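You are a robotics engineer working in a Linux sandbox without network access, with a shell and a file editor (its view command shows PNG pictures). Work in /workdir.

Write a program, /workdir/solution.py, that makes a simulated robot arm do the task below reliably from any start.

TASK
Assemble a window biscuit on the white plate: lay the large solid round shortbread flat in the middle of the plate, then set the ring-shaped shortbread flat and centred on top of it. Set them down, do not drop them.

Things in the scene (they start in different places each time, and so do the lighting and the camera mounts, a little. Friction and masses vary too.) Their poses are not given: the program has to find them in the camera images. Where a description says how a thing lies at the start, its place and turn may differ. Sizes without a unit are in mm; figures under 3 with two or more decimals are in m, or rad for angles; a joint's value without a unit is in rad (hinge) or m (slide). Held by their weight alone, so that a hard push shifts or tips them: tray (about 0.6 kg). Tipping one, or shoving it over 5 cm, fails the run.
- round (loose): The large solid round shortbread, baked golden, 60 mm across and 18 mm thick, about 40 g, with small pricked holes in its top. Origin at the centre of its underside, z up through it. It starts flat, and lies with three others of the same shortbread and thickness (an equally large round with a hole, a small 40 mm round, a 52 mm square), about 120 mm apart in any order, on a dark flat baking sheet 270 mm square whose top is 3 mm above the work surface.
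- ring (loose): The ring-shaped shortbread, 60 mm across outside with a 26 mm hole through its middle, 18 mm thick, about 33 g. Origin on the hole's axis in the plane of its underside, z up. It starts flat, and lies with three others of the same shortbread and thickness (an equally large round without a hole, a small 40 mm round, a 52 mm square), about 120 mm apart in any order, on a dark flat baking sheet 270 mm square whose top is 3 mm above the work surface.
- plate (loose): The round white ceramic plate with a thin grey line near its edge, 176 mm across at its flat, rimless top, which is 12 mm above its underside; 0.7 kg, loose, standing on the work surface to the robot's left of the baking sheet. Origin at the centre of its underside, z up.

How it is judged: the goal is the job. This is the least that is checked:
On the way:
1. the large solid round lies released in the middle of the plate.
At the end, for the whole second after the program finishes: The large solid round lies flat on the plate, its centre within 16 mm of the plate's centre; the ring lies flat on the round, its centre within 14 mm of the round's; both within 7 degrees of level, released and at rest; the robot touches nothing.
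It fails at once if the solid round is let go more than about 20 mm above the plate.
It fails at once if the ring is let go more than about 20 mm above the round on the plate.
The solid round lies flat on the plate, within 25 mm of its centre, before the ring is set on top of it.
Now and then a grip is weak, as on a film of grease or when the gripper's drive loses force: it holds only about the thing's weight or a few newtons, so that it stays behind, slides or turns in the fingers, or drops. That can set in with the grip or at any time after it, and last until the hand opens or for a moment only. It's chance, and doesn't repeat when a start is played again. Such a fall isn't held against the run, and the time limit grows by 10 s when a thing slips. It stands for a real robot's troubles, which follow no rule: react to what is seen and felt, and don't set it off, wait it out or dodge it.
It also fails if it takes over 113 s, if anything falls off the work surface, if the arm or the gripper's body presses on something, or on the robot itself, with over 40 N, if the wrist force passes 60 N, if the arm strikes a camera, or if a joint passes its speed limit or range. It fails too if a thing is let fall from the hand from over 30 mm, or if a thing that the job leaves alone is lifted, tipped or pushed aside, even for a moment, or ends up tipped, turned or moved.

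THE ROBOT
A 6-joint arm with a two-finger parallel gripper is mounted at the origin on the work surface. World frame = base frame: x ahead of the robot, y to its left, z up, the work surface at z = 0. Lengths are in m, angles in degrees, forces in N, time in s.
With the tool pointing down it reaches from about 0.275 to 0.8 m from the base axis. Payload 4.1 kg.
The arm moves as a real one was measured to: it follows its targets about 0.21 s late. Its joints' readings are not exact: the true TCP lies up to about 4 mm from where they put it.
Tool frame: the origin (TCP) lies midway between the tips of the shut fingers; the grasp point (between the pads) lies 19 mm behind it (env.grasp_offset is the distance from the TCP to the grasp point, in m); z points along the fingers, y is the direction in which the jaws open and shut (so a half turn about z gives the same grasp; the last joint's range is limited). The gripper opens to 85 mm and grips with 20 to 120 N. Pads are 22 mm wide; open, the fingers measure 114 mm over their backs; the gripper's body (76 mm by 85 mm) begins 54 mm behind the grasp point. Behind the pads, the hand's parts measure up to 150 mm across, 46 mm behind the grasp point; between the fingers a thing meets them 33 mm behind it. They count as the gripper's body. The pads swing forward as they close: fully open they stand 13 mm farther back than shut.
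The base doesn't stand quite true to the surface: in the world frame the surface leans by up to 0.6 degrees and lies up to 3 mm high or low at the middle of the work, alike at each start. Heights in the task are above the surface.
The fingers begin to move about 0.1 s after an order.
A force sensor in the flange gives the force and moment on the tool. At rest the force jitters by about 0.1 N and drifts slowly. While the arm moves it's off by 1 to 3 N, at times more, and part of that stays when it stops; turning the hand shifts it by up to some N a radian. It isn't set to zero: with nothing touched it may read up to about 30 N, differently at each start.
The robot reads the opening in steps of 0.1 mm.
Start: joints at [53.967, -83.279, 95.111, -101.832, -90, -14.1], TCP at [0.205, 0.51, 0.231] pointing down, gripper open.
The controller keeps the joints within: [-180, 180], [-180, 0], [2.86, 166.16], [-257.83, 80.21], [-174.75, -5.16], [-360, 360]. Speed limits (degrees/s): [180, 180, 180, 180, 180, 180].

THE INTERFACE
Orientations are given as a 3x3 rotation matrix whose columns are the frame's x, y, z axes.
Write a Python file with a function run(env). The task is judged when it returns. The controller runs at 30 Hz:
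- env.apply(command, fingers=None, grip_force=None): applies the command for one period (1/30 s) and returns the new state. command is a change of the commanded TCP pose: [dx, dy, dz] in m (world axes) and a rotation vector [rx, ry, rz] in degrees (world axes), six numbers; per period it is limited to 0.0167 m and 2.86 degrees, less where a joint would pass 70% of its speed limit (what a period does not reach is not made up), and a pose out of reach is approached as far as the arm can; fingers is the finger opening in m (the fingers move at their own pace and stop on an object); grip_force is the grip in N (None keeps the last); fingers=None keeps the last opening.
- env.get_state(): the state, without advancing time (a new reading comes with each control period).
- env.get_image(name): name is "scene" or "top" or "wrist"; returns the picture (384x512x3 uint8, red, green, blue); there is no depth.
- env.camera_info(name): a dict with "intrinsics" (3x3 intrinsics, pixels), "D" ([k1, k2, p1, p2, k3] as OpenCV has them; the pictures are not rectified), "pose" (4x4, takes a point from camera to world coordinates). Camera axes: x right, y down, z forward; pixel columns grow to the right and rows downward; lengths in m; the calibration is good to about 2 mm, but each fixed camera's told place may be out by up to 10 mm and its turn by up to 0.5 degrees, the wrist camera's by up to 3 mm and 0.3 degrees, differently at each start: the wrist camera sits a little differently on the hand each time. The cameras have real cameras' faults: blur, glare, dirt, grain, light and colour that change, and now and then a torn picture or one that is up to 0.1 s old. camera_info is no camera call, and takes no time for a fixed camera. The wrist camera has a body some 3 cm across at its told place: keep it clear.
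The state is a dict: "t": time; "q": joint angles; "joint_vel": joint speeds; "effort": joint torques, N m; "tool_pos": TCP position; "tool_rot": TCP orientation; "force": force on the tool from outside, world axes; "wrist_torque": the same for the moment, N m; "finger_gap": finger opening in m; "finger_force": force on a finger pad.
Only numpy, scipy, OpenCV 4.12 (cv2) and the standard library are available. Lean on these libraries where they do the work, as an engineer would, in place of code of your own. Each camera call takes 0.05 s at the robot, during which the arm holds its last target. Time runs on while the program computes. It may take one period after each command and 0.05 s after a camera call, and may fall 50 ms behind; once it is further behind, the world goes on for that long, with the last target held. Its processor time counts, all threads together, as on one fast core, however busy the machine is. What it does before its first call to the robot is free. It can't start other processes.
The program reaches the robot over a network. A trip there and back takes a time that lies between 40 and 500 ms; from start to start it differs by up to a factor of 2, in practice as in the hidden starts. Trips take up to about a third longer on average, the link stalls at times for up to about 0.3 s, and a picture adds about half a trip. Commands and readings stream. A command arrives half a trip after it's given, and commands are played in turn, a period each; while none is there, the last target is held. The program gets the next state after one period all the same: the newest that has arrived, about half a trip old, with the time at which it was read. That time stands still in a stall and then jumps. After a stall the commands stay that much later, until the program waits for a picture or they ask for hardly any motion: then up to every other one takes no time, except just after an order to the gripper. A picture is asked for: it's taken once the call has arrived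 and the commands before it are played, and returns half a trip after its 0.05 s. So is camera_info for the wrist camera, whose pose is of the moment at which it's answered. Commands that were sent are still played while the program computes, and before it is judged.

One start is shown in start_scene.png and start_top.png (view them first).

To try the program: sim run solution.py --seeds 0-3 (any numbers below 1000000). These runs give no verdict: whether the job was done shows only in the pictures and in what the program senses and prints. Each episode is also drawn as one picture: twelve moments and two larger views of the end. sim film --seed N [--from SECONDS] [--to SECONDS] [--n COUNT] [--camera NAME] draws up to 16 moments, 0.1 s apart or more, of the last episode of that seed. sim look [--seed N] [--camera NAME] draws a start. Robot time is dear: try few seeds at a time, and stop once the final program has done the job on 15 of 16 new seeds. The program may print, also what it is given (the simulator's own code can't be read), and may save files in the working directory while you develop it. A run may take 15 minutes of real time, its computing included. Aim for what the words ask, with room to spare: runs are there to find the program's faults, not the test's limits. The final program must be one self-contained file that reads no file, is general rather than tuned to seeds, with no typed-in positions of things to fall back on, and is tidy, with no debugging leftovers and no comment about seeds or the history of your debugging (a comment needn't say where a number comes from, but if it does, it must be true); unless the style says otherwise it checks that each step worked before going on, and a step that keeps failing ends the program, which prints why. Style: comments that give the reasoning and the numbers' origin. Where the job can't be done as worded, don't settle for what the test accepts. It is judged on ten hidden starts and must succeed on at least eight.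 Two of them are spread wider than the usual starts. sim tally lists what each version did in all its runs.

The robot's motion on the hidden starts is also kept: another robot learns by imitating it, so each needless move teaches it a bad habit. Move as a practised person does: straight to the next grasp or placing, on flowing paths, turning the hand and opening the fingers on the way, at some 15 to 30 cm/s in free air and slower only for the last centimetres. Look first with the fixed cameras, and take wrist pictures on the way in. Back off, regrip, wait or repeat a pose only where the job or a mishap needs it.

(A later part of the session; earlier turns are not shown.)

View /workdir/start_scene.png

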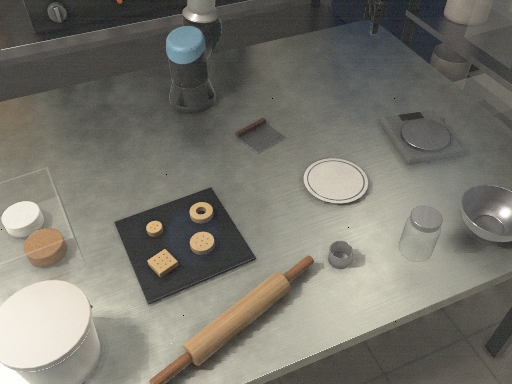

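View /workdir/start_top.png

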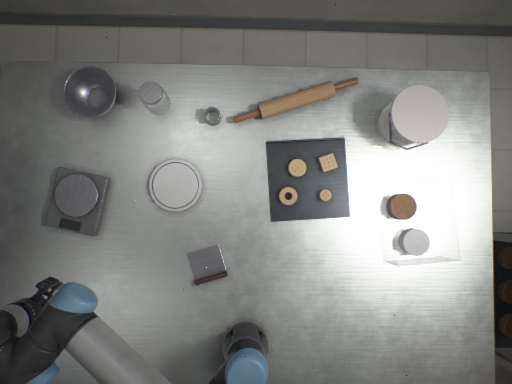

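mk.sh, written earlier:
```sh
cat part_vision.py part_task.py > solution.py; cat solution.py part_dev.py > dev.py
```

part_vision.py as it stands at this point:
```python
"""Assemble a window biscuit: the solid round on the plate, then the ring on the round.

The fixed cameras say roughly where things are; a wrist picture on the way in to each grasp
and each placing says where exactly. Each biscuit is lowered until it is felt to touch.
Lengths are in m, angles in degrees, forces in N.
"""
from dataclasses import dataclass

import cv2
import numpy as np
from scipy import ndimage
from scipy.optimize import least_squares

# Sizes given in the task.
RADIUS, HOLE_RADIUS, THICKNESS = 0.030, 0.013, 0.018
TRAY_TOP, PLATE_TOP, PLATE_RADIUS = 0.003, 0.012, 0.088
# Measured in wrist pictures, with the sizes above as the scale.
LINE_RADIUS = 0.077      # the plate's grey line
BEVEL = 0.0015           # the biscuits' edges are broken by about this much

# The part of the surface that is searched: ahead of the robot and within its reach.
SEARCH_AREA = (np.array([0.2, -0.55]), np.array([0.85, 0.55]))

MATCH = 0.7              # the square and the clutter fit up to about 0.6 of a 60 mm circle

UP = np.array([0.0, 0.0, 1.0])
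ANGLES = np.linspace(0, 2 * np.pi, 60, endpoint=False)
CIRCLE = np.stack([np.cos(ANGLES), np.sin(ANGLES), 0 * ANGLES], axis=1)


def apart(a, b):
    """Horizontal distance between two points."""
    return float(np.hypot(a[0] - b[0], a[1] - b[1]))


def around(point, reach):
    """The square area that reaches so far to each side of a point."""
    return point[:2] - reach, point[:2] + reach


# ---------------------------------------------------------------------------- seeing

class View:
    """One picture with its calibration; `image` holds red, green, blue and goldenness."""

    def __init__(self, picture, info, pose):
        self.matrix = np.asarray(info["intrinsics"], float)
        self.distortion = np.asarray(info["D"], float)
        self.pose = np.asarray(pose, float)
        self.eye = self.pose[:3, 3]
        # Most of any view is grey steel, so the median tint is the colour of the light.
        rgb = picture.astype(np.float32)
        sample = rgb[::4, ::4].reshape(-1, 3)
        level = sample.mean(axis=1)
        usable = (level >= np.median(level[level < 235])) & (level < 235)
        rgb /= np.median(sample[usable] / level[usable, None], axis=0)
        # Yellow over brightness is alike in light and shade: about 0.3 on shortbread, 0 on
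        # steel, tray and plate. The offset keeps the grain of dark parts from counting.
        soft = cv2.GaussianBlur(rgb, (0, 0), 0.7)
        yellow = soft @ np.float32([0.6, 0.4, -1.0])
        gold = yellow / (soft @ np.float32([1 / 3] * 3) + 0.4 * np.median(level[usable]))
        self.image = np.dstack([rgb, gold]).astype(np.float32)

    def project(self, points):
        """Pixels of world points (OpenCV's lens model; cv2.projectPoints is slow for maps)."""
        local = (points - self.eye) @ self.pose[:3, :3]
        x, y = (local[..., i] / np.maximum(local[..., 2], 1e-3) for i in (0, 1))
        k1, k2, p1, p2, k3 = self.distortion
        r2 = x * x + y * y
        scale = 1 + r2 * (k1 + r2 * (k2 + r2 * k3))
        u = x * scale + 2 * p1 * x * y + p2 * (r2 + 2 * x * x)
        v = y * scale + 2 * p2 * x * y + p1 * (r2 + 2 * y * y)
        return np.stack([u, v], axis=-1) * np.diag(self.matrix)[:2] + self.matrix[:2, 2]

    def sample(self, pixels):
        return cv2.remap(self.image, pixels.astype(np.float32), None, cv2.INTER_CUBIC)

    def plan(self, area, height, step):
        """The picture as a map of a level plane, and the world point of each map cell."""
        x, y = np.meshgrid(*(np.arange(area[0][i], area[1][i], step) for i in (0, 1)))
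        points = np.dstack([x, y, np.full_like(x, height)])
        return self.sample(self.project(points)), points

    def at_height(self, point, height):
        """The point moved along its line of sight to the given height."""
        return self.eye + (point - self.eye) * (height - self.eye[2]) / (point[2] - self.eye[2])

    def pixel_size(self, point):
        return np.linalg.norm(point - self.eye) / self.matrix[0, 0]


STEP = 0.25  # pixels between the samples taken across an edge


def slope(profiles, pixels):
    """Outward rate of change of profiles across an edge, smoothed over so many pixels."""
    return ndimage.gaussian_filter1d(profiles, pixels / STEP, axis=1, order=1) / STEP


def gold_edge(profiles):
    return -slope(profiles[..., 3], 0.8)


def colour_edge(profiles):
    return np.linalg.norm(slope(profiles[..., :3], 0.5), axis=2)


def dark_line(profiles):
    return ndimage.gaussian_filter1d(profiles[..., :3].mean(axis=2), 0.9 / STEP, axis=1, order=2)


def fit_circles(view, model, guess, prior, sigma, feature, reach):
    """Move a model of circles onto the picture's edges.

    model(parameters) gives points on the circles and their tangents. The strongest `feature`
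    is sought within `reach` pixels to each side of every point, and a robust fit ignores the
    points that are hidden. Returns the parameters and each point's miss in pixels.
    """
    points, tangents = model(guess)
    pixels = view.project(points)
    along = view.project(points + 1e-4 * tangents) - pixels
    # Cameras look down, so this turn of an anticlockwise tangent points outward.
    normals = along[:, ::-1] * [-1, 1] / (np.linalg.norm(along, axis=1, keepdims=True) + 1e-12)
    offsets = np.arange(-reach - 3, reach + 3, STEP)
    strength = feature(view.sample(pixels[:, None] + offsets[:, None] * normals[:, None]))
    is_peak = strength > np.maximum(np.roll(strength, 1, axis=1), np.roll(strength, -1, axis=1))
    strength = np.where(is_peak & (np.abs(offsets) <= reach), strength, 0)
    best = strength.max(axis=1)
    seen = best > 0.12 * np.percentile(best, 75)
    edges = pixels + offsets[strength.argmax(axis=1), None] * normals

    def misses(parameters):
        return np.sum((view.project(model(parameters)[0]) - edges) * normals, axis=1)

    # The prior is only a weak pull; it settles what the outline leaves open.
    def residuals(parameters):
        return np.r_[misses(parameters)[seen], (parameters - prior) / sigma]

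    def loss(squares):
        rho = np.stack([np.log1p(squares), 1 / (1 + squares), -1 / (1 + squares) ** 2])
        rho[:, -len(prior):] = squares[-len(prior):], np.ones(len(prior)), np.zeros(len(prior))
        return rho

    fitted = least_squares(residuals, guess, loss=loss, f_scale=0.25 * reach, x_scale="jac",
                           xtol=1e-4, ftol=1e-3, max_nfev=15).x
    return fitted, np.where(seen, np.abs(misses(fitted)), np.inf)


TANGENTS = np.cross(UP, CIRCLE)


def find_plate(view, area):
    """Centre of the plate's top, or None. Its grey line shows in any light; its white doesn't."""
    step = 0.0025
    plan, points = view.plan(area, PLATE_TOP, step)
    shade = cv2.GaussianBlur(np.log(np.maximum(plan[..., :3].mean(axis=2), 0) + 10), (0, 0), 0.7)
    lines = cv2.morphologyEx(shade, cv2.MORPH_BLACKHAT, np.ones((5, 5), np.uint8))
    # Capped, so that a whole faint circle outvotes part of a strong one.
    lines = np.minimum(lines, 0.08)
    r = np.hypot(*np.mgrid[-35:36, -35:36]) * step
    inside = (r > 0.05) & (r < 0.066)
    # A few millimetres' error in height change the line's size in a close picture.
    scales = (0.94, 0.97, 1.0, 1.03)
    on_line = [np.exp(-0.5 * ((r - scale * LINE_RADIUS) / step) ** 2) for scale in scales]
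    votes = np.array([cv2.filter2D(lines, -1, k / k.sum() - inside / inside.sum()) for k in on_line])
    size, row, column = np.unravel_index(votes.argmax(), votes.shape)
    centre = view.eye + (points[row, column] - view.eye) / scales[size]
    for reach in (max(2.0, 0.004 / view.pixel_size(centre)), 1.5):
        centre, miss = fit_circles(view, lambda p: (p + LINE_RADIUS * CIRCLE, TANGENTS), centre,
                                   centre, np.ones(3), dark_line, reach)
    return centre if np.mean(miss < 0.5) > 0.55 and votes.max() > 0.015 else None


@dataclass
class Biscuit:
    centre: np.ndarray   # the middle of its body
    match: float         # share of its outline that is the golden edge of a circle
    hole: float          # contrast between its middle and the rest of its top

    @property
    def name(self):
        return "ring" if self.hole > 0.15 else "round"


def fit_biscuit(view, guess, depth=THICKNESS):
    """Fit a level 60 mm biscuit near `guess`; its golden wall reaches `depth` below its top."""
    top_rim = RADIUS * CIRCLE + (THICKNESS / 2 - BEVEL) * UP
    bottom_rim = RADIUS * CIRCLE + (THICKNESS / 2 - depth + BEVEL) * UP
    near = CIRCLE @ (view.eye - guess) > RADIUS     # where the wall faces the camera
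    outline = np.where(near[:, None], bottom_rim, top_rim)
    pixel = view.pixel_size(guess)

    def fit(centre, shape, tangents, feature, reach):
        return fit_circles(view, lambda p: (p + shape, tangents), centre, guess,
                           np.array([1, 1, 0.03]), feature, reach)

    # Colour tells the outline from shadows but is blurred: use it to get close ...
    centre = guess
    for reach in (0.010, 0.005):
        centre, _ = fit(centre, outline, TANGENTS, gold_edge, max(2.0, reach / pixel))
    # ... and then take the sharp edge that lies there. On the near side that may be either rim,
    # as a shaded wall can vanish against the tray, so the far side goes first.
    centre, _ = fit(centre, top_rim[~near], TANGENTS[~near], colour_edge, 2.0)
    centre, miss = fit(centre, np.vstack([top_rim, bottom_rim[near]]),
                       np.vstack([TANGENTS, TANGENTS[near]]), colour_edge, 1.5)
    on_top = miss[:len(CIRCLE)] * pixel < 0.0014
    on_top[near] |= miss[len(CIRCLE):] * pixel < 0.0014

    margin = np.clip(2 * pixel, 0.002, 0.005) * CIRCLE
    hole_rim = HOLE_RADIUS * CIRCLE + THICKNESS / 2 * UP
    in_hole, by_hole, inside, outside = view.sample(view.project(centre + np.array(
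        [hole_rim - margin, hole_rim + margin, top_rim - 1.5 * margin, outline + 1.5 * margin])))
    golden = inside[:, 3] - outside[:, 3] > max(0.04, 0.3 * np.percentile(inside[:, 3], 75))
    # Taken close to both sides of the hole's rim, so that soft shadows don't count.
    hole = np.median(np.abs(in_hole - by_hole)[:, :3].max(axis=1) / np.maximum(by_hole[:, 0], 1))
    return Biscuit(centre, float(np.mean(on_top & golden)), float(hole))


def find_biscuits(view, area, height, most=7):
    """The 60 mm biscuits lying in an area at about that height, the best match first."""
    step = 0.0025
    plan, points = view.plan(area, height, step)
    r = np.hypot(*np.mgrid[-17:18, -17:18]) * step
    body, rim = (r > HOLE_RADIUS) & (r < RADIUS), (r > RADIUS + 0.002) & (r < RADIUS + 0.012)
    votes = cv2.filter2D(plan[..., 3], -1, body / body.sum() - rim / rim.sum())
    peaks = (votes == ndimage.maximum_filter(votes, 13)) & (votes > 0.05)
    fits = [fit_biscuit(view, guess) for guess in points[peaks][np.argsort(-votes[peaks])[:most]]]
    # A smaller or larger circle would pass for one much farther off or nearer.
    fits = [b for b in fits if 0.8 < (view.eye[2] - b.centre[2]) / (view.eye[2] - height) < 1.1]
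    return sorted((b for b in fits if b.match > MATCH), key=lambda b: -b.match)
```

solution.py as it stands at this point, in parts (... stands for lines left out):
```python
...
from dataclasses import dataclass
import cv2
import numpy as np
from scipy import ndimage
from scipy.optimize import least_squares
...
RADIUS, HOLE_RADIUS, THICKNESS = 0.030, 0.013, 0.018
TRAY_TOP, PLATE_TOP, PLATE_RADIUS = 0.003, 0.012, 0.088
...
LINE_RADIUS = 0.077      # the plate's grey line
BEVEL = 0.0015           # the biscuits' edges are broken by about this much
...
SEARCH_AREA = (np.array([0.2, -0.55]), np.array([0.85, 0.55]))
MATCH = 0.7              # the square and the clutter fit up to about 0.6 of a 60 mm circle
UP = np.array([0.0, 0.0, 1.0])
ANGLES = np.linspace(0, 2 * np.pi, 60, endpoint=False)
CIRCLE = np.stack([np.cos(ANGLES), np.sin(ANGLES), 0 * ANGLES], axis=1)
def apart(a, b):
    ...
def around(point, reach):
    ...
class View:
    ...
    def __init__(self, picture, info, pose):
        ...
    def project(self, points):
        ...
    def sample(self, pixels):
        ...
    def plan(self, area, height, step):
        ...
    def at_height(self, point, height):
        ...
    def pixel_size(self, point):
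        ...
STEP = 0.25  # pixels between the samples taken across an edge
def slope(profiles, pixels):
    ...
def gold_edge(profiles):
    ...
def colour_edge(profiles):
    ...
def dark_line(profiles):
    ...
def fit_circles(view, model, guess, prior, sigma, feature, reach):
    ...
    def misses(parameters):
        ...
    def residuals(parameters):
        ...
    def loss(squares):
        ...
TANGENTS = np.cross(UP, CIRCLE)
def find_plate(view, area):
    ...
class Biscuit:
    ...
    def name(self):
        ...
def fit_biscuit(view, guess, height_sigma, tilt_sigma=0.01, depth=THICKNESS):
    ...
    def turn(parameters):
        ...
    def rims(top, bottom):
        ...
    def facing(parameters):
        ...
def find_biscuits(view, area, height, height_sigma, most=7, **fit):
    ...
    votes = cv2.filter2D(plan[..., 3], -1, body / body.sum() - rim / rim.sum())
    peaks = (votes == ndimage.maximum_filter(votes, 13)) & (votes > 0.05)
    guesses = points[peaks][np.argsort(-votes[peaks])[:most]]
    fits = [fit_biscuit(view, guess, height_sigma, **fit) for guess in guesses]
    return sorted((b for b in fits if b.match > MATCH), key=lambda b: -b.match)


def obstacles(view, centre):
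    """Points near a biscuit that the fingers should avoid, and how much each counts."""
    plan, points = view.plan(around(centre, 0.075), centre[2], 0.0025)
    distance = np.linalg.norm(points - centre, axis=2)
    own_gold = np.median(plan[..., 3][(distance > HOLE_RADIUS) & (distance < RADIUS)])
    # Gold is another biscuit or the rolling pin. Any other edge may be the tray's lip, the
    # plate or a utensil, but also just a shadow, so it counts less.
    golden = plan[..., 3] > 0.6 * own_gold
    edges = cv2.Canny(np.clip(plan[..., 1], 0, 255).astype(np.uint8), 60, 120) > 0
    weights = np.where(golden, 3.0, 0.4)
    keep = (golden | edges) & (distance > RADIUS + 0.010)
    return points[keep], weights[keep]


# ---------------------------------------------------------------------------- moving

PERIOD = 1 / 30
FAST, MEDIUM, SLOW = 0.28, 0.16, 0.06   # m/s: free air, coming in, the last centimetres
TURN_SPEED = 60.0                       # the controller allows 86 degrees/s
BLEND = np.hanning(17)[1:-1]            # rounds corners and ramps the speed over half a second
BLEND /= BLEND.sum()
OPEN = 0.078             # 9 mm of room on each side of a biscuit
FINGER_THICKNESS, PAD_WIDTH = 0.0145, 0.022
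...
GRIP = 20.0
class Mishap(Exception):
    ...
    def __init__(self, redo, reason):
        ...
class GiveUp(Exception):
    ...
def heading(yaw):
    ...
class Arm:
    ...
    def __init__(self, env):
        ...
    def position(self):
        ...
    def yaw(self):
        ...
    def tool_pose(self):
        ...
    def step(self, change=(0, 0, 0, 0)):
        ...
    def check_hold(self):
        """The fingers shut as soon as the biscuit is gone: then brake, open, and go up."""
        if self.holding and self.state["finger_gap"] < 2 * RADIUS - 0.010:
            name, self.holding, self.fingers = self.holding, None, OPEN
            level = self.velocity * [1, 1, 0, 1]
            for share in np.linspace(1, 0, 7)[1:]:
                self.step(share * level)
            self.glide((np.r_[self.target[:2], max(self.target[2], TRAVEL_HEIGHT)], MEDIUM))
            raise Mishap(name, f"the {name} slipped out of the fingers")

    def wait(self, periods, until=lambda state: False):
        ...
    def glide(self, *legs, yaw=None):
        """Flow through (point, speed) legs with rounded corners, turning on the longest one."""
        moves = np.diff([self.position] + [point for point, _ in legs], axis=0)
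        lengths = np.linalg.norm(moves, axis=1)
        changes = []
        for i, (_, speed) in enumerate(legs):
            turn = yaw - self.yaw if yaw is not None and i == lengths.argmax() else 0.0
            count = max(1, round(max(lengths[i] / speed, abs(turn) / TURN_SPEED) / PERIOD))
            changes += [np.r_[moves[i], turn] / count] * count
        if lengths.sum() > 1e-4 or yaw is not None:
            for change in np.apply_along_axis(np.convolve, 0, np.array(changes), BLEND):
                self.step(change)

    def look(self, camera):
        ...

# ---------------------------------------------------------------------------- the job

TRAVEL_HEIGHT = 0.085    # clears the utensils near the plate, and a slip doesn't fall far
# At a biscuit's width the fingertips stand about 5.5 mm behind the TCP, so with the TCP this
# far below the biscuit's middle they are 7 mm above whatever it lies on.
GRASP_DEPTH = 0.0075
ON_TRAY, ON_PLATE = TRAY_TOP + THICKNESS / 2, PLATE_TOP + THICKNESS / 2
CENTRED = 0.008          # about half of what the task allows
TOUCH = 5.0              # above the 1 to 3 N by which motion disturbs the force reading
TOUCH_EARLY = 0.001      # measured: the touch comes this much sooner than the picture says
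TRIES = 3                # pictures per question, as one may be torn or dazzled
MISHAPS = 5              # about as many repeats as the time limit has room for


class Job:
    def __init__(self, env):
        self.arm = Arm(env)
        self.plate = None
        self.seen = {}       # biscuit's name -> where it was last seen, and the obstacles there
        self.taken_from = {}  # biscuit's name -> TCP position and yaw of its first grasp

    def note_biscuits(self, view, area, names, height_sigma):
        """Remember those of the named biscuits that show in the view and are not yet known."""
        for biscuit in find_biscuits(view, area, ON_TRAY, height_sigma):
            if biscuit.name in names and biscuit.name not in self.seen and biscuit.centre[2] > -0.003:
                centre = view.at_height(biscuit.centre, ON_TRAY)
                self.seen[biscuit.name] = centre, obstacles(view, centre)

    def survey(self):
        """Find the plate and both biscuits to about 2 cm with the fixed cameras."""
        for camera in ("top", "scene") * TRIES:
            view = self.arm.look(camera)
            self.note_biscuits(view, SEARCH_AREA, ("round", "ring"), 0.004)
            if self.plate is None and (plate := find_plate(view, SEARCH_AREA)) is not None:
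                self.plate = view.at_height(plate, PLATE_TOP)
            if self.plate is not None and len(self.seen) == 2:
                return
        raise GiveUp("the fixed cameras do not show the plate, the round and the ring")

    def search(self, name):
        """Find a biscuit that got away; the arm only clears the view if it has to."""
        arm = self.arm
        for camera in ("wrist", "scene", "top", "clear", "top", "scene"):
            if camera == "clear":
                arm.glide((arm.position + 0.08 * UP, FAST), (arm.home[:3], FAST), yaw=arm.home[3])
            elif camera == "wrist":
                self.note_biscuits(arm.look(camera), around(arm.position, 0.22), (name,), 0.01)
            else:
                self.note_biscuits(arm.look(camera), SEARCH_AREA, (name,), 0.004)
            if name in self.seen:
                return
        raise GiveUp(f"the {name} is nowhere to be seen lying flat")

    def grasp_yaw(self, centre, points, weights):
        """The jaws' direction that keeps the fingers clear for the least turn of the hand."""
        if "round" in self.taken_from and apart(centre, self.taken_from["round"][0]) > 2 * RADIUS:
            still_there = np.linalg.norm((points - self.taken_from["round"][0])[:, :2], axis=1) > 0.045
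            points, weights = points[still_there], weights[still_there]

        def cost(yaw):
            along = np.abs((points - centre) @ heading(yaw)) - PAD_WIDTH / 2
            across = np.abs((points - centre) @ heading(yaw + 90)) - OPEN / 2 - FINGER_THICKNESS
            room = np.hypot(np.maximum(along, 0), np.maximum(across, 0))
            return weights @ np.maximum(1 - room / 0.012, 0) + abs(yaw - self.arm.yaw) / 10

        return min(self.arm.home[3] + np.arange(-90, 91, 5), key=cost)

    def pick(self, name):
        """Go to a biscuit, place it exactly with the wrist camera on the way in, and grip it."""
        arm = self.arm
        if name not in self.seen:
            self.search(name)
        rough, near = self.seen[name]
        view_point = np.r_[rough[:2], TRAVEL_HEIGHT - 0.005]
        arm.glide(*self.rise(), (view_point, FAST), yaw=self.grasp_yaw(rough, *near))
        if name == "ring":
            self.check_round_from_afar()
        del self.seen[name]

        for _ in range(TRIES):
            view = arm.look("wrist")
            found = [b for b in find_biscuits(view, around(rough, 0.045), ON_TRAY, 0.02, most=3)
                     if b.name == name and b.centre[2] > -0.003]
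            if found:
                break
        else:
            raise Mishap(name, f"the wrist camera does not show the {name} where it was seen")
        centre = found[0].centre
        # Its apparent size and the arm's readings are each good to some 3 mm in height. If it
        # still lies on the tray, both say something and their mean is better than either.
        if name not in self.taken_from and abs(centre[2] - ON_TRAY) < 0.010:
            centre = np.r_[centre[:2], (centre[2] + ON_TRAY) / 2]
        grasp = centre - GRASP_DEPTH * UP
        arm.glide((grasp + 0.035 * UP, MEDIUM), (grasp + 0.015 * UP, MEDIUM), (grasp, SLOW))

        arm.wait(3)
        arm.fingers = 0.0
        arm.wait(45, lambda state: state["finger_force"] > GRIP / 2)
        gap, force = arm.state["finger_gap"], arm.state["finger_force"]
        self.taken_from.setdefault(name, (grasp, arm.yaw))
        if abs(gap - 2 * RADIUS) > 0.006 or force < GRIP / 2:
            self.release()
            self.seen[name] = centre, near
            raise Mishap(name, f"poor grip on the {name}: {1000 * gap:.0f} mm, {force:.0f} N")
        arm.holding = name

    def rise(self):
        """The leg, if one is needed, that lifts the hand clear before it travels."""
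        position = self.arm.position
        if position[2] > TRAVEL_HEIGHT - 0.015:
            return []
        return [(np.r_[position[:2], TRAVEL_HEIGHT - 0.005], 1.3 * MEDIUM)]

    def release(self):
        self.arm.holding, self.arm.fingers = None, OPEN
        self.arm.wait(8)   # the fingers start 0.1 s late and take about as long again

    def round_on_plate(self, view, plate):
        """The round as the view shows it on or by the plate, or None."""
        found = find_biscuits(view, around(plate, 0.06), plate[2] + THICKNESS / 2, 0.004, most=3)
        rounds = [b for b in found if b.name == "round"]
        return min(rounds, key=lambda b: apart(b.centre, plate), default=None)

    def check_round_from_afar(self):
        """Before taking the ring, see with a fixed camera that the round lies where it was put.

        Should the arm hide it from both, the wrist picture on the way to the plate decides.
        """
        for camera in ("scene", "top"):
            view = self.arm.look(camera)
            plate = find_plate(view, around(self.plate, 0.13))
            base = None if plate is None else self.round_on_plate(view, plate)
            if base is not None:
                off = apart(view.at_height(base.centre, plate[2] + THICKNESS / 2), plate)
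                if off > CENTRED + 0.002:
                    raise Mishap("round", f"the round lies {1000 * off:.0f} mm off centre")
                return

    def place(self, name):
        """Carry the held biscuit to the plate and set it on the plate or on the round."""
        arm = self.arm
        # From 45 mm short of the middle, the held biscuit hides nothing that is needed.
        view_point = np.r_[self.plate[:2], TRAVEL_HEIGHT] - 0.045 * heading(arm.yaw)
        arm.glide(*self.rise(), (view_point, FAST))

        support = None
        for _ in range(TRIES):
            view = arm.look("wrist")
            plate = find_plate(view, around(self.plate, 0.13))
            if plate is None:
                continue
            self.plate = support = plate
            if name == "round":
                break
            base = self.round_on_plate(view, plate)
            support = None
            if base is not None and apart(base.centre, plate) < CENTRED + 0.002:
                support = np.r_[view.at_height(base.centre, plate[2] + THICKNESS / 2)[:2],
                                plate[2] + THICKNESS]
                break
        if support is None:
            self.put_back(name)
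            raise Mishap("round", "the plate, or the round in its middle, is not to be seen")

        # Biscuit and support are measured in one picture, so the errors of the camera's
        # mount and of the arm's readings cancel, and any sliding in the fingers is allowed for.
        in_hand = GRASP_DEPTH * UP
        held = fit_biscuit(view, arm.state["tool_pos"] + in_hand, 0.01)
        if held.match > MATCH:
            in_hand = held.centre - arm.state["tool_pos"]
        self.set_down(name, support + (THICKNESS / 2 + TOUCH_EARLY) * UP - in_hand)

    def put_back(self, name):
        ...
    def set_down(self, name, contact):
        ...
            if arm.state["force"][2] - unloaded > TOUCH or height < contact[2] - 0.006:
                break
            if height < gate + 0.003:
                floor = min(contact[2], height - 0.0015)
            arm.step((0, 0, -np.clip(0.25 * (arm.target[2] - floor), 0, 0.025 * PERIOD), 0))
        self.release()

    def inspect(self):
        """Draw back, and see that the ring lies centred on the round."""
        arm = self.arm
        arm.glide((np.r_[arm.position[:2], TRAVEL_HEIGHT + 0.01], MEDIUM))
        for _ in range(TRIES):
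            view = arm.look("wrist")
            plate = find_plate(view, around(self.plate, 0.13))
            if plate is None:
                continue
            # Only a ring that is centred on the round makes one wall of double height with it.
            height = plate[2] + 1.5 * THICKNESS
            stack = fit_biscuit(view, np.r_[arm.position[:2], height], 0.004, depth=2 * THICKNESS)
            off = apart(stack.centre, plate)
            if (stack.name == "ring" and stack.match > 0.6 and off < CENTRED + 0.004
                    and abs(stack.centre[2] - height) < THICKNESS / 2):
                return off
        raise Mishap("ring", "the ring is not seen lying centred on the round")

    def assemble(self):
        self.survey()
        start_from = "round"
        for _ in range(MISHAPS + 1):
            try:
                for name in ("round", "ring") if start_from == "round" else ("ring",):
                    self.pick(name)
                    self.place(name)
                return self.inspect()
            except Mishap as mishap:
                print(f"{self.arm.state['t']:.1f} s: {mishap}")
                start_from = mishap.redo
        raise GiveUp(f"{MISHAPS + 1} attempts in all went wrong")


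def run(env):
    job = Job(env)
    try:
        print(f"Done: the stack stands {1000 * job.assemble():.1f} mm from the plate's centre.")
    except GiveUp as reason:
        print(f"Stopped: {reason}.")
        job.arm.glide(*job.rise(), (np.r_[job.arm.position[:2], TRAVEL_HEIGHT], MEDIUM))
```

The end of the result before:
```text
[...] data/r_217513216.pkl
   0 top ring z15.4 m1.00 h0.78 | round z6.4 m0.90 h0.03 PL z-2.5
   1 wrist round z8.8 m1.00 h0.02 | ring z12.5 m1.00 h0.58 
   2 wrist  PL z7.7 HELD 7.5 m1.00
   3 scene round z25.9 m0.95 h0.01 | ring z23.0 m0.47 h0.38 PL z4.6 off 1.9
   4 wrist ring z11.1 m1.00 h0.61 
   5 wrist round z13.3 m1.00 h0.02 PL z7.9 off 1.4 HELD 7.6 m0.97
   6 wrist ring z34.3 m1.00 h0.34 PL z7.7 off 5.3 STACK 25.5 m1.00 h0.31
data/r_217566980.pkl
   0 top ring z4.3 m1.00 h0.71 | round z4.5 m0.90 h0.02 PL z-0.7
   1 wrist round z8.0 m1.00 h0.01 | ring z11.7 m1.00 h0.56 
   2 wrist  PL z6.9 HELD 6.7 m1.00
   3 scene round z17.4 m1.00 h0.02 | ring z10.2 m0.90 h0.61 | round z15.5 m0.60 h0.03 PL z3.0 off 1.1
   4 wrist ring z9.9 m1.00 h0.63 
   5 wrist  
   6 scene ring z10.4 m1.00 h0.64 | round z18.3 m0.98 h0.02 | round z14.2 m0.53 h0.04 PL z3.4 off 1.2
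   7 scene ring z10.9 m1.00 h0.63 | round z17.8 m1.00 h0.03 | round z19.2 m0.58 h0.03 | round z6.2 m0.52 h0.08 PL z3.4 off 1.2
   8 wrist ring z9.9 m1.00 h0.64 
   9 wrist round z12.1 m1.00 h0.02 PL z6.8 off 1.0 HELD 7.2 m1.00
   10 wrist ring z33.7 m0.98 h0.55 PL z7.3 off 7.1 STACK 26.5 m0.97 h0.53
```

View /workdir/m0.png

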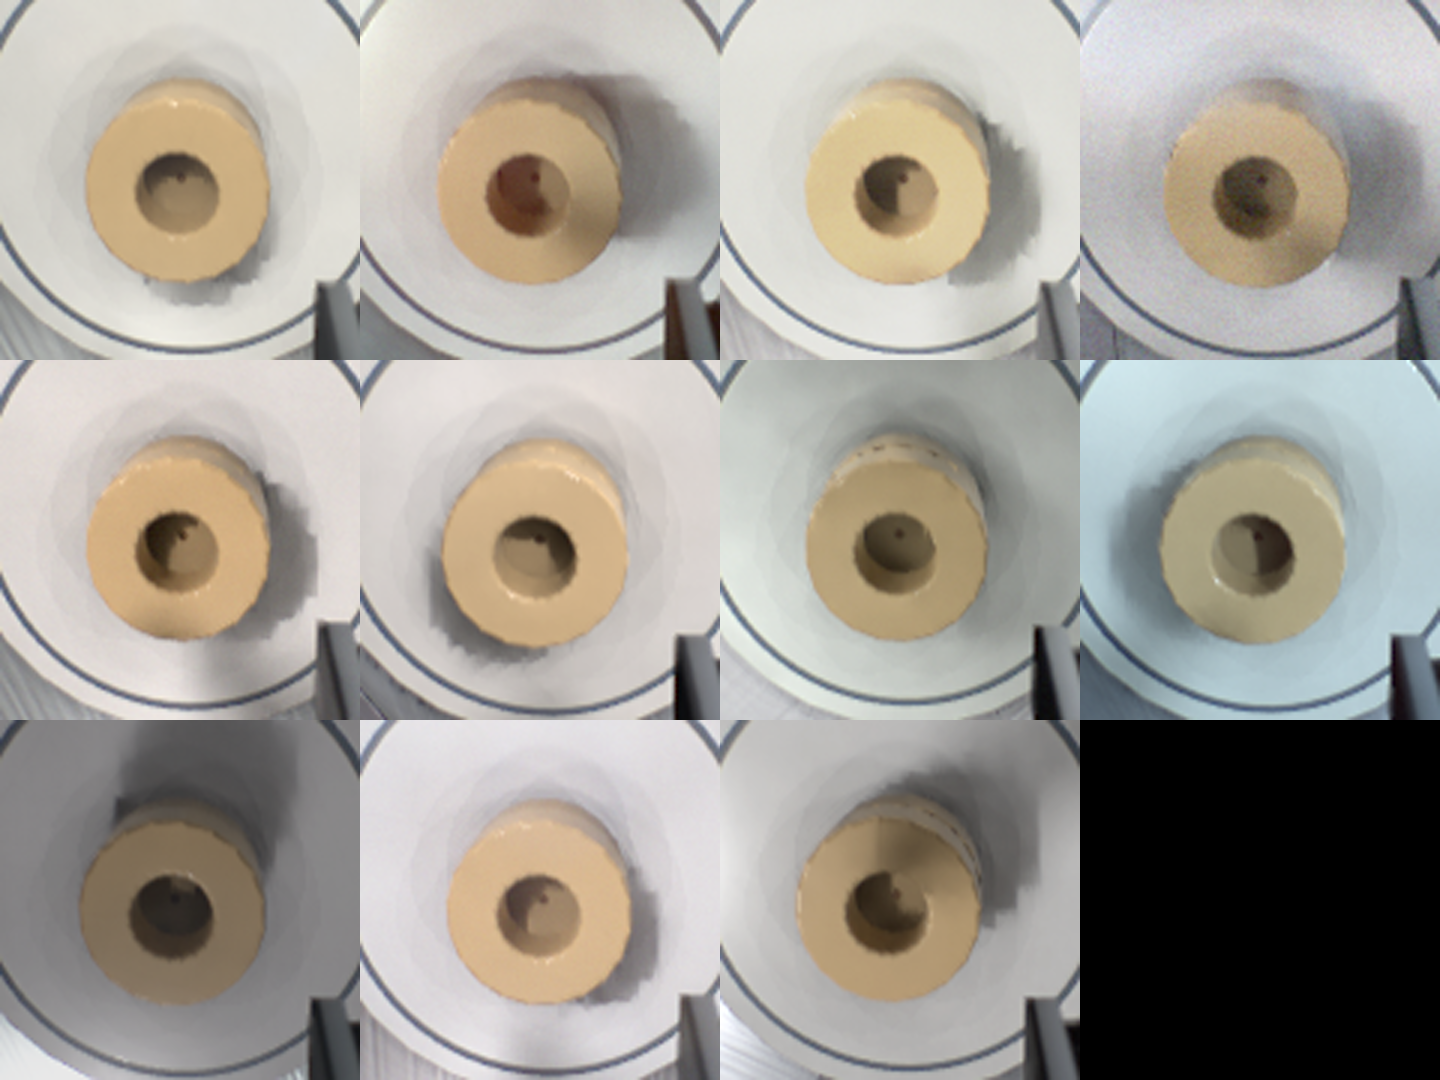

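```bash
cd /workdir; python3 - <<'E'
s=open('part_vision.py').read()
s=s.replace('''def fit_biscuit(view, guess, depth=THICKNESS):
    """Fit a level 60 mm biscuit near `guess`; its golden wall reaches `depth` below its top."""''','''def fit_biscuit(view, guess):
    """Fit a level 60 mm biscuit near `guess`; its apparent size gives its height."""''')
s=s.replace("RADIUS * CIRCLE + (THICKNESS / 2 - depth + BEVEL) * UP","RADIUS * CIRCLE - (THICKNESS / 2 - BEVEL) * UP")
s=s.replace("MATCH = 0.7              # the square and the clutter fit up to about 0.6 of a 60 mm circle","MATCH = 0.72             # measured: a round or ring in full view fits to over 0.85, others to 0.67")
open('part_vision.py','w').write(s)

s=open('part_task.py').read()
a=s.index('def obstacles'); b=s.index('# ---------------------------------------------------------------------------- moving')
s=s[:a]+'''@dataclass
class Sighting:
    """Roughly where a biscuit lies, and the points around it that the fingers should avoid."""
    centre: np.ndarray
    points: np.ndarray
    weights: np.ndarray


def sight(view, biscuit, plate):
    centre = view.at_height(biscuit.centre, ON_TRAY)
    plan, points = view.plan(around(centre, 0.075), ON_TRAY, 0.0025)
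    # Seen at a slant, its own top and underside fall to either side of its middle.
    faces = [view.at_height(centre + side * THICKNESS / 2 * UP, ON_TRAY) for side in (-1, 1)]
    distance = np.min([np.linalg.norm(points - face, axis=2) for face in faces], axis=0)
    # Gold is another biscuit or the rolling pin, and the plate's edge is as much in the way.
    # Any other edge may be the tray's lip or a utensil, but also a shadow: it counts less.
    solid = plan[..., 3] > 0.6 * np.percentile(plan[..., 3][distance < RADIUS], 70)
    edges = cv2.Canny(np.clip(plan[..., 1], 0, 255).astype(np.uint8), 60, 120) > 0
    on_plate = np.linalg.norm(points - plate, axis=2) < PLATE_RADIUS
    edges &= ~on_plate
    if apart(centre, plate) > PLATE_RADIUS:
        solid |= on_plate
    keep = (solid | edges) & (distance > RADIUS + 0.008)
    return Sighting(centre, points[keep], np.where(solid, 3.0, 0.4)[keep])


'''+s[b:]
s=s.replace("ON_TRAY, ON_PLATE = TRAY_TOP + THICKNESS / 2, PLATE_TOP + THICKNESS / 2\n","")
a=s.index('class Job:'); b=s.index('    def rise(self)')
s=s[:a]+'''class Job:
    def __init__(self, env):
        self.arm = Arm(env)
        self.plate = None
        self.round_offset = np.zeros(3)   # from the plate's centre to the round's, on the level
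        self.at_start = {}    # biscuit's name -> its Sighting before anything was moved
        self.taken_from = {}  # biscuit's name -> TCP position and yaw of its first grasp

    def survey(self):
        """Find the plate and both biscuits to about 2 cm with the fixed cameras."""
        for camera in ("top", "scene") * TRIES:
            view = self.arm.look(camera)
            if self.plate is None:
                plate = find_plate(view, SEARCH_AREA)
                if plate is None:
                    continue
                self.plate = view.at_height(plate, PLATE_TOP)
            for biscuit in find_biscuits(view, SEARCH_AREA, ON_TRAY):
                self.at_start.setdefault(biscuit.name, sight(view, biscuit, self.plate))
            if len(self.at_start) == 2:
                return
        raise GiveUp("the fixed cameras do not show the plate, the round and the ring")

    def search(self, name):
        """Find a biscuit that got away; the arm only clears the view if it has to."""
        arm = self.arm
        if self.rise():
            arm.glide(*self.rise())
        for attempt, camera in enumerate(("scene", "wrist", "top", "top", "scene")):
            if attempt == 3:
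                arm.glide((arm.position + 0.08 * UP, FAST), (arm.home[:3], FAST), yaw=arm.home[3])
            view = arm.look(camera)
            area = around(arm.position, 0.2) if camera == "wrist" else SEARCH_AREA
            for biscuit in find_biscuits(view, area, ON_TRAY, most=10):
                if biscuit.name == name:
                    sighting = sight(view, biscuit, self.plate)
                    # If it only stayed behind, the first view from above shows more of what is near.
                    first = self.at_start[name]
                    return first if apart(sighting.centre, first.centre) < 0.025 else sighting
        raise GiveUp(f"the {name} is nowhere to be seen lying flat")

    def grasp_yaw(self, name, sighting):
        """The jaws' direction that keeps the fingers clear for the least turn of the hand."""
        weights = sighting.weights
        if name == "ring" and sighting is self.at_start[name]:   # the round has left since
            gone = np.linalg.norm(sighting.points - self.at_start["round"].centre, axis=1) < RADIUS + 0.008
            weights = np.where(gone, 0, weights)
        offsets = sighting.points - sighting.centre

        def cost(yaw):
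            along = np.abs(offsets @ heading(yaw)) - PAD_WIDTH / 2
            across = np.abs(offsets @ heading(yaw + 90)) - OPEN / 2 - FINGER_THICKNESS
            room = np.hypot(np.maximum(along, 0), np.maximum(across, 0))
            return weights @ np.maximum(1 - room / 0.012, 0) + abs(yaw - self.arm.yaw) / 10

        return min(self.arm.home[3] + np.arange(-90, 91, 5), key=cost)

    def transfer(self, name):
        """Take a biscuit from wherever it lies to its place."""
        arm = self.arm
        untouched = name not in self.taken_from
        sighting = self.at_start[name] if untouched else self.search(name)
        arm.glide(*self.rise(), (np.r_[sighting.centre[:2], TRAVEL_HEIGHT - 0.005], FAST),
                  yaw=self.grasp_yaw(name, sighting))
        if name == "ring" and untouched:
            self.check_round_from_afar()

        for _ in range(TRIES):
            view = arm.look("wrist")
            found = find_biscuits(view, around(sighting.centre, 0.05), ON_TRAY + 0.005, most=3)
            centre = next((b.centre for b in found if b.name == name), None)
            if centre is not None:
                break
        else:
            if untouched:
                self.at_start.clear()
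                self.at_start[name] = sighting
            raise Mishap(name, f"the wrist camera does not show the {name} where it was seen")
        if self.in_place(view, name, centre):
            return
        # Its apparent size and the arm's readings are each good to some 3 mm in height. While it
        # lies on the tray both say something, and their mean is better than either.
        if sighting is self.at_start[name] and abs(centre[2] - ON_TRAY) < 0.010:
            centre = np.r_[centre[:2], (centre[2] + ON_TRAY) / 2]
        else:
            centre = centre + 0.001 * UP
        self.grip(name, centre - GRASP_DEPTH * UP)
        self.place(name)

    def in_place(self, view, name, centre):
        """Whether a biscuit seen by the wrist camera lies where it belongs."""
        if apart(centre, self.plate) > RADIUS:
            return False
        plate = find_plate(view, around(self.plate, 0.13))
        if plate is None:
            return False
        goal = plate + THICKNESS / 2 * UP
        if name == "ring":
            goal += self.round_offset + THICKNESS * UP
        return apart(centre, goal) < CENTRED and abs(centre[2] - goal[2]) < THICKNESS / 2

    def grip(self, name, grasp):
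        arm = self.arm
        arm.glide((grasp + 0.035 * UP, MEDIUM), (grasp + 0.015 * UP, MEDIUM), (grasp, SLOW))
        self.taken_from.setdefault(name, (grasp, arm.yaw))
        arm.wait(3)   # with the fingers' own delay, enough for the arm to catch up
        arm.fingers = 0.0
        arm.wait(40, lambda state: state["finger_force"] > GRIP / 2)
        gap, force = arm.state["finger_gap"], arm.state["finger_force"]
        if abs(gap - 2 * RADIUS) > 0.006 or force < GRIP / 2:
            self.release()
            raise Mishap(name, f"poor grip on the {name}: {1000 * gap:.0f} mm, {force:.0f} N")
        arm.holding = name

'''+s[b:]
s=s.replace('''            if untouched:
                self.at_start.clear()
                self.at_start[name] = sighting
''','''            self.moved.add(name)
''').replace("untouched = name not in self.taken_from","untouched = name not in self.moved")
s=s.replace('''        self.taken_from = {} ''','''        self.moved = set()    # biscuits that may no longer lie there
        self.taken_from = {} ''')
s=s.replace('''            self.check_round_from_afar()

''','''            self.check_round_from_afar()
        self.moved.add(name)

''').replace('''        else:
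            self.moved.add(name)
            raise''','''        else:
            raise''')
s=s.replace("plate[2] + THICKNESS / 2, 0.004, most=3)","plate[2] + THICKNESS / 2, most=3)")
s=s.replace('''arm.state["tool_pos"] + in_hand, 0.01)''','''arm.state["tool_pos"] + in_hand)''')
a=s.index("        support = None\n        for _"); b=s.index("        # Biscuit and support are")
s=s[:a]+'''        for _ in range(TRIES):
            view = arm.look("wrist")
            support = self.find_support(view, name)
            if support is not None:
                break
        else:
            self.put_back(name)
            raise Mishap("round", "the plate, or the round in its middle, is not to be seen")

'''+s[b:]
s=s.replace('''    def place(self, name):''','''    def find_support(self, view, name):
        """The middle of the face that the biscuit is to lie on, or None if it is not in order."""
        plate = find_plate(view, around(self.plate, 0.13))
        if plate is None:
            return None
        self.plate = plate
        if name == "round":
            return plate
        offset = self.round_off_centre(view, plate)
        if offset is None or np.linalg.norm(offset) > CENTRED + 0.002:
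            return None
        self.round_offset = offset
        return plate + offset + THICKNESS * UP

    def place(self, name):''')
a=s.index("    def round_on_plate"); b=s.index("    def check_round_from_afar")
s=s[:a]+'''    @staticmethod
    def round_off_centre(view, plate):
        """The level offset of the round from the plate's centre, or None if it doesn't show."""
        middle = plate + THICKNESS / 2 * UP
        offsets = [view.at_height(biscuit.centre, middle[2]) - middle
                   for biscuit in find_biscuits(view, around(plate, 0.06), middle[2], most=3)
                   if biscuit.name == "round"]
        return min(offsets, key=np.linalg.norm, default=None)

'''+s[b:]
a=s.index("            base = None if plate is None"); b=s.index("    def find_support")
s=s[:a]+'''            offset = None if plate is None else self.round_off_centre(view, plate)
            if offset is not None:
                if np.linalg.norm(offset) > CENTRED + 0.002:
                    raise Mishap("round", "the round does not lie in the middle of the plate")
                return

'''+s[b:]
a=s.index("    def inspect"); 
s=s[:a]+'''    def inspect(self):
        """Draw back, and see that the ring lies centred on the round."""
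        arm = self.arm
        if self.rise():
            arm.glide((np.r_[arm.position[:2], TRAVEL_HEIGHT + 0.01], MEDIUM))
        for _ in range(TRIES):
            view = arm.look("wrist")
            for top in find_biscuits(view, around(self.plate, 0.04), self.plate[2] + 1.5 * THICKNESS, most=2):
                if top.name == "ring" and self.in_place(view, "ring", top.centre):
                    return
        raise Mishap("ring", "the ring is not seen lying centred on the round")

    def assemble(self):
        self.survey()
        redo = "round"
        for _ in range(ATTEMPTS):
            try:
                if redo == "round":
                    self.transfer("round")
                self.transfer("ring")
                self.inspect()
                return
            except Mishap as mishap:
                print(f"{self.arm.state['t']:.1f} s: {mishap}")
                redo = mishap.redo
        raise GiveUp(f"all {ATTEMPTS} attempts went wrong")


def run(env):
    job = Job(env)
    try:
        job.assemble()
        print("Done: the ring lies centred on the round, in the middle of the plate.")
    except GiveUp as reason:
        print(f"Stopped: {reason}.")
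        if job.rise():
            job.arm.glide(*job.rise())
'''
s=s.replace("MISHAPS = 5              # about as many repeats as the time limit has room for","ATTEMPTS = 6             # about as many as the time limit has room for")
s=s.replace('''        if lengths.sum() > 1e-4 or yaw is not None:
            for change in np.apply_along_axis(np.convolve, 0, np.array(changes), BLEND):
                self.step(change)''','''        for change in np.apply_along_axis(np.convolve, 0, np.array(changes), BLEND):
            self.step(change)''')
s=s.replace('''            self.glide((np.r_[self.target[:2], max(self.target[2], TRAVEL_HEIGHT)], MEDIUM))
''','').replace("then brake, open, and go up.","then open them and brake.")
open('part_task.py','w').write(s)
s=open('part_vision.py').read()
s=s.replace("# Measured in wrist","ON_TRAY = TRAY_TOP + THICKNESS / 2   # height of a biscuit's middle\n# Measured in wrist")
open('part_vision.py','w').write(s)
E
cat > part_inject.py <<'E'
# ---- injected drop: the fingers are opened for a moment behind the program's back
_Env=Env; ARM=[]
_init=Arm.__init__
def init(s,e): _init(s,e); ARM.append(s)
Arm.__init__=init
_jinit=Job.__init__; JOB=[]
def jinit(s,e): _jinit(s,e); JOB.append(s)
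Job.__init__=jinit
class Env(_Env):
    left=0; done=()
    def apply(s,c,f=None,g=None):
        a=ARM[0]; n=a.holding
        if n in PLAN and n not in s.done and a.target[2]>.03:
            d=apart(a.target,JOB[0].plate)
            if d<PLAN[n]: s.done+=(n,); s.left=4; print('INJECT',n,d,a.target)
        if s.left: s.left-=1; f=.066
        return s.e.apply(c,f,g)
E
sh mk.sh
(cat dev.py part_inject.py; echo "PLAN={'round':.22,'ring':.0}"|sed 's/\.0}/.055}/') > inj1.py
(cat dev.py part_inject.py; echo "PLAN={'round':.13,'ring':.025}") > inj2.py
sim run inj1.py --seeds 11; sim run inj2.py --seeds 12
```

```text
seed 11: ran (36.9 s, 0.71 s of it while the program computed)
  peaks (forces smoothed over 0.04 s; joint_speed as a share of its limit): {'wrist_N': 19.72, 'joint_speed': 0.34}
  printed:
         fit 0 top [ 545.2 -160.2    5.4] m1.00 h0.01
         fit 0 top [455.4 -40.4  18.1] m1.00 h0.60
         fit 1 wrist [ 553.  -160.5    8.7] m1.00 h0.01
    INJECT round 0.21269942704843683 [ 0.4551  0.0827  0.083  68.0674]
    9.8 s: the round slipped out of the fingers
         fit 2 scene [454.6 -47.    8.3] m1.00 h0.67
         fit 2 scene [437.6 102.    7.3] m0.98 h0.01
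         fit 3 wrist [443.6 107.6   3.4] m1.00 h0.02
         fit 4 wrist [389.2 248.6  93.2] m0.98 h0.05
      set_down round pred 8.4 got 8.3 cmd 6.9 F 5.6 t 17.2-20.6 plate [0.4133 0.2887 0.0067] grasp (array([ 0.553 , -0.1605,  0.0028]), np.float64(68.06738606149585))
         fit 5 scene [407.7 284.2  17.4] m0.95 h0.01
         fit 6 wrist [466.1 -41.8   8.9] m1.00 h0.66
    INJECT ring 0.051926348474006685 [ 0.4207  0.2373  0.0849 98.0674]
    29.5 s: the ring slipped out of the fingers
         fit 7 scene [408.3 282.9  18.6] m0.75 h0.04
         fit 8 wrist [420.  239.8  25.5] m0.62 h0.11
         fit 8 wrist [415.9 288.   12.2] m0.85 h0.04
         fit 11 scene [407.5 283.5  17.7] m0.68 h0.02
    Stopped: the ring is nowhere to be seen lying flat.
    data/r_217852377.pkl
seed 11 drawn, picture: /workdir/pics/film_16_11.png
1 run
seed 12: ran (52.75 s, 0.8 s of it while the program computed)
  peaks (forces smoothed over 0.04 s; joint_speed as a share of its limit): {'wrist_N': 13.38, 'joint_speed': 0.22}
  printed:
         fit 0 top [664.  -30.9   0.1] m1.00 h0.01
         fit 0 top [ 513.  -147.7    3.9] m1.00 h0.81
         fit 1 wrist [659.3 -34.3   9.1] m1.00 h0.03
    8.6 s: the round slipped out of the fingers
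         fit 2 scene [ 516.3 -153.5    2.7] m1.00 h0.68
         fit 2 scene [659.4 -33.5  -6.5] m1.00 h0.01
         fit 3 wrist [657.9 -33.8   9.1] m1.00 h0.02
    INJECT round 0.12923983000955644 [ 0.6643  0.0805  0.0829 68.0674]
    15.6 s: the round slipped out of the fingers
         fit 4 scene [ 517.3 -153.7    3.9] m1.00 h0.68
         fit 4 scene [672.1  80.    1. ] m0.87 h0.01
         fit 5 wrist [661.7  84.6   4.6] m1.00 h0.02
         fit 6 wrist [658.5 173.4  93.7] m1.00 h0.03
      set_down round pred 10.4 got 9.6 cmd 8.2 F 5.6 t 22.8-26.6 plate [0.6821 0.2067 0.0092] grasp (array([ 0.6593, -0.0343,  0.003 ]), np.float64(68.06738606149585))
         fit 7 scene [682.9 208.8  -3.3] m0.97 h0.01
         fit 8 wrist [ 510.6 -150.6   12.4] m1.00 h0.66
         fit 9 wrist [682.5 207.   15. ] m0.98 h0.05
         fit 9 wrist [654.7 171.9  93.3] m1.00 h0.37
    INJECT ring 0.0224615293775196 [ 0.6692  0.1883  0.0728 53.0674]
    37.5 s: the ring slipped out of the fingers
         fit 10 scene [683.9 207.7  -1.9] m0.80 h0.06
         fit 10 scene [620.4 120.7  17.7] m0.62 h0.28
         fit 11 wrist [681.8 206.1  15.7] m0.98 h0.02
         fit 11 wrist [603.2 133.5  14.8] m0.75 h0.41
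         fit 12 wrist [601.  131.   11.9] m0.90 h0.34
         fit 13 wrist [682.2 206.5  14. ] m1.00 h0.09
         fit 13 wrist [655.4 172.7  89.7] m0.77 h0.26
      set_down ring pred 32.4 got 36.4 cmd 32.4 F 9.5 t 46.2-48.8 plate [0.6822 0.2064 0.0091] grasp (array([ 0.5106, -0.1506,  0.0047]), np.float64(53.06738606149586))
         fit 14 wrist [681.5 204.4  36.4] m0.98 h0.56
    Done: the ring lies centred on the round, in the middle of the plate.
    data/r_217954944.pkl
seed 12 drawn, picture: /workdir/pics/film_17_12.png
1 run
```

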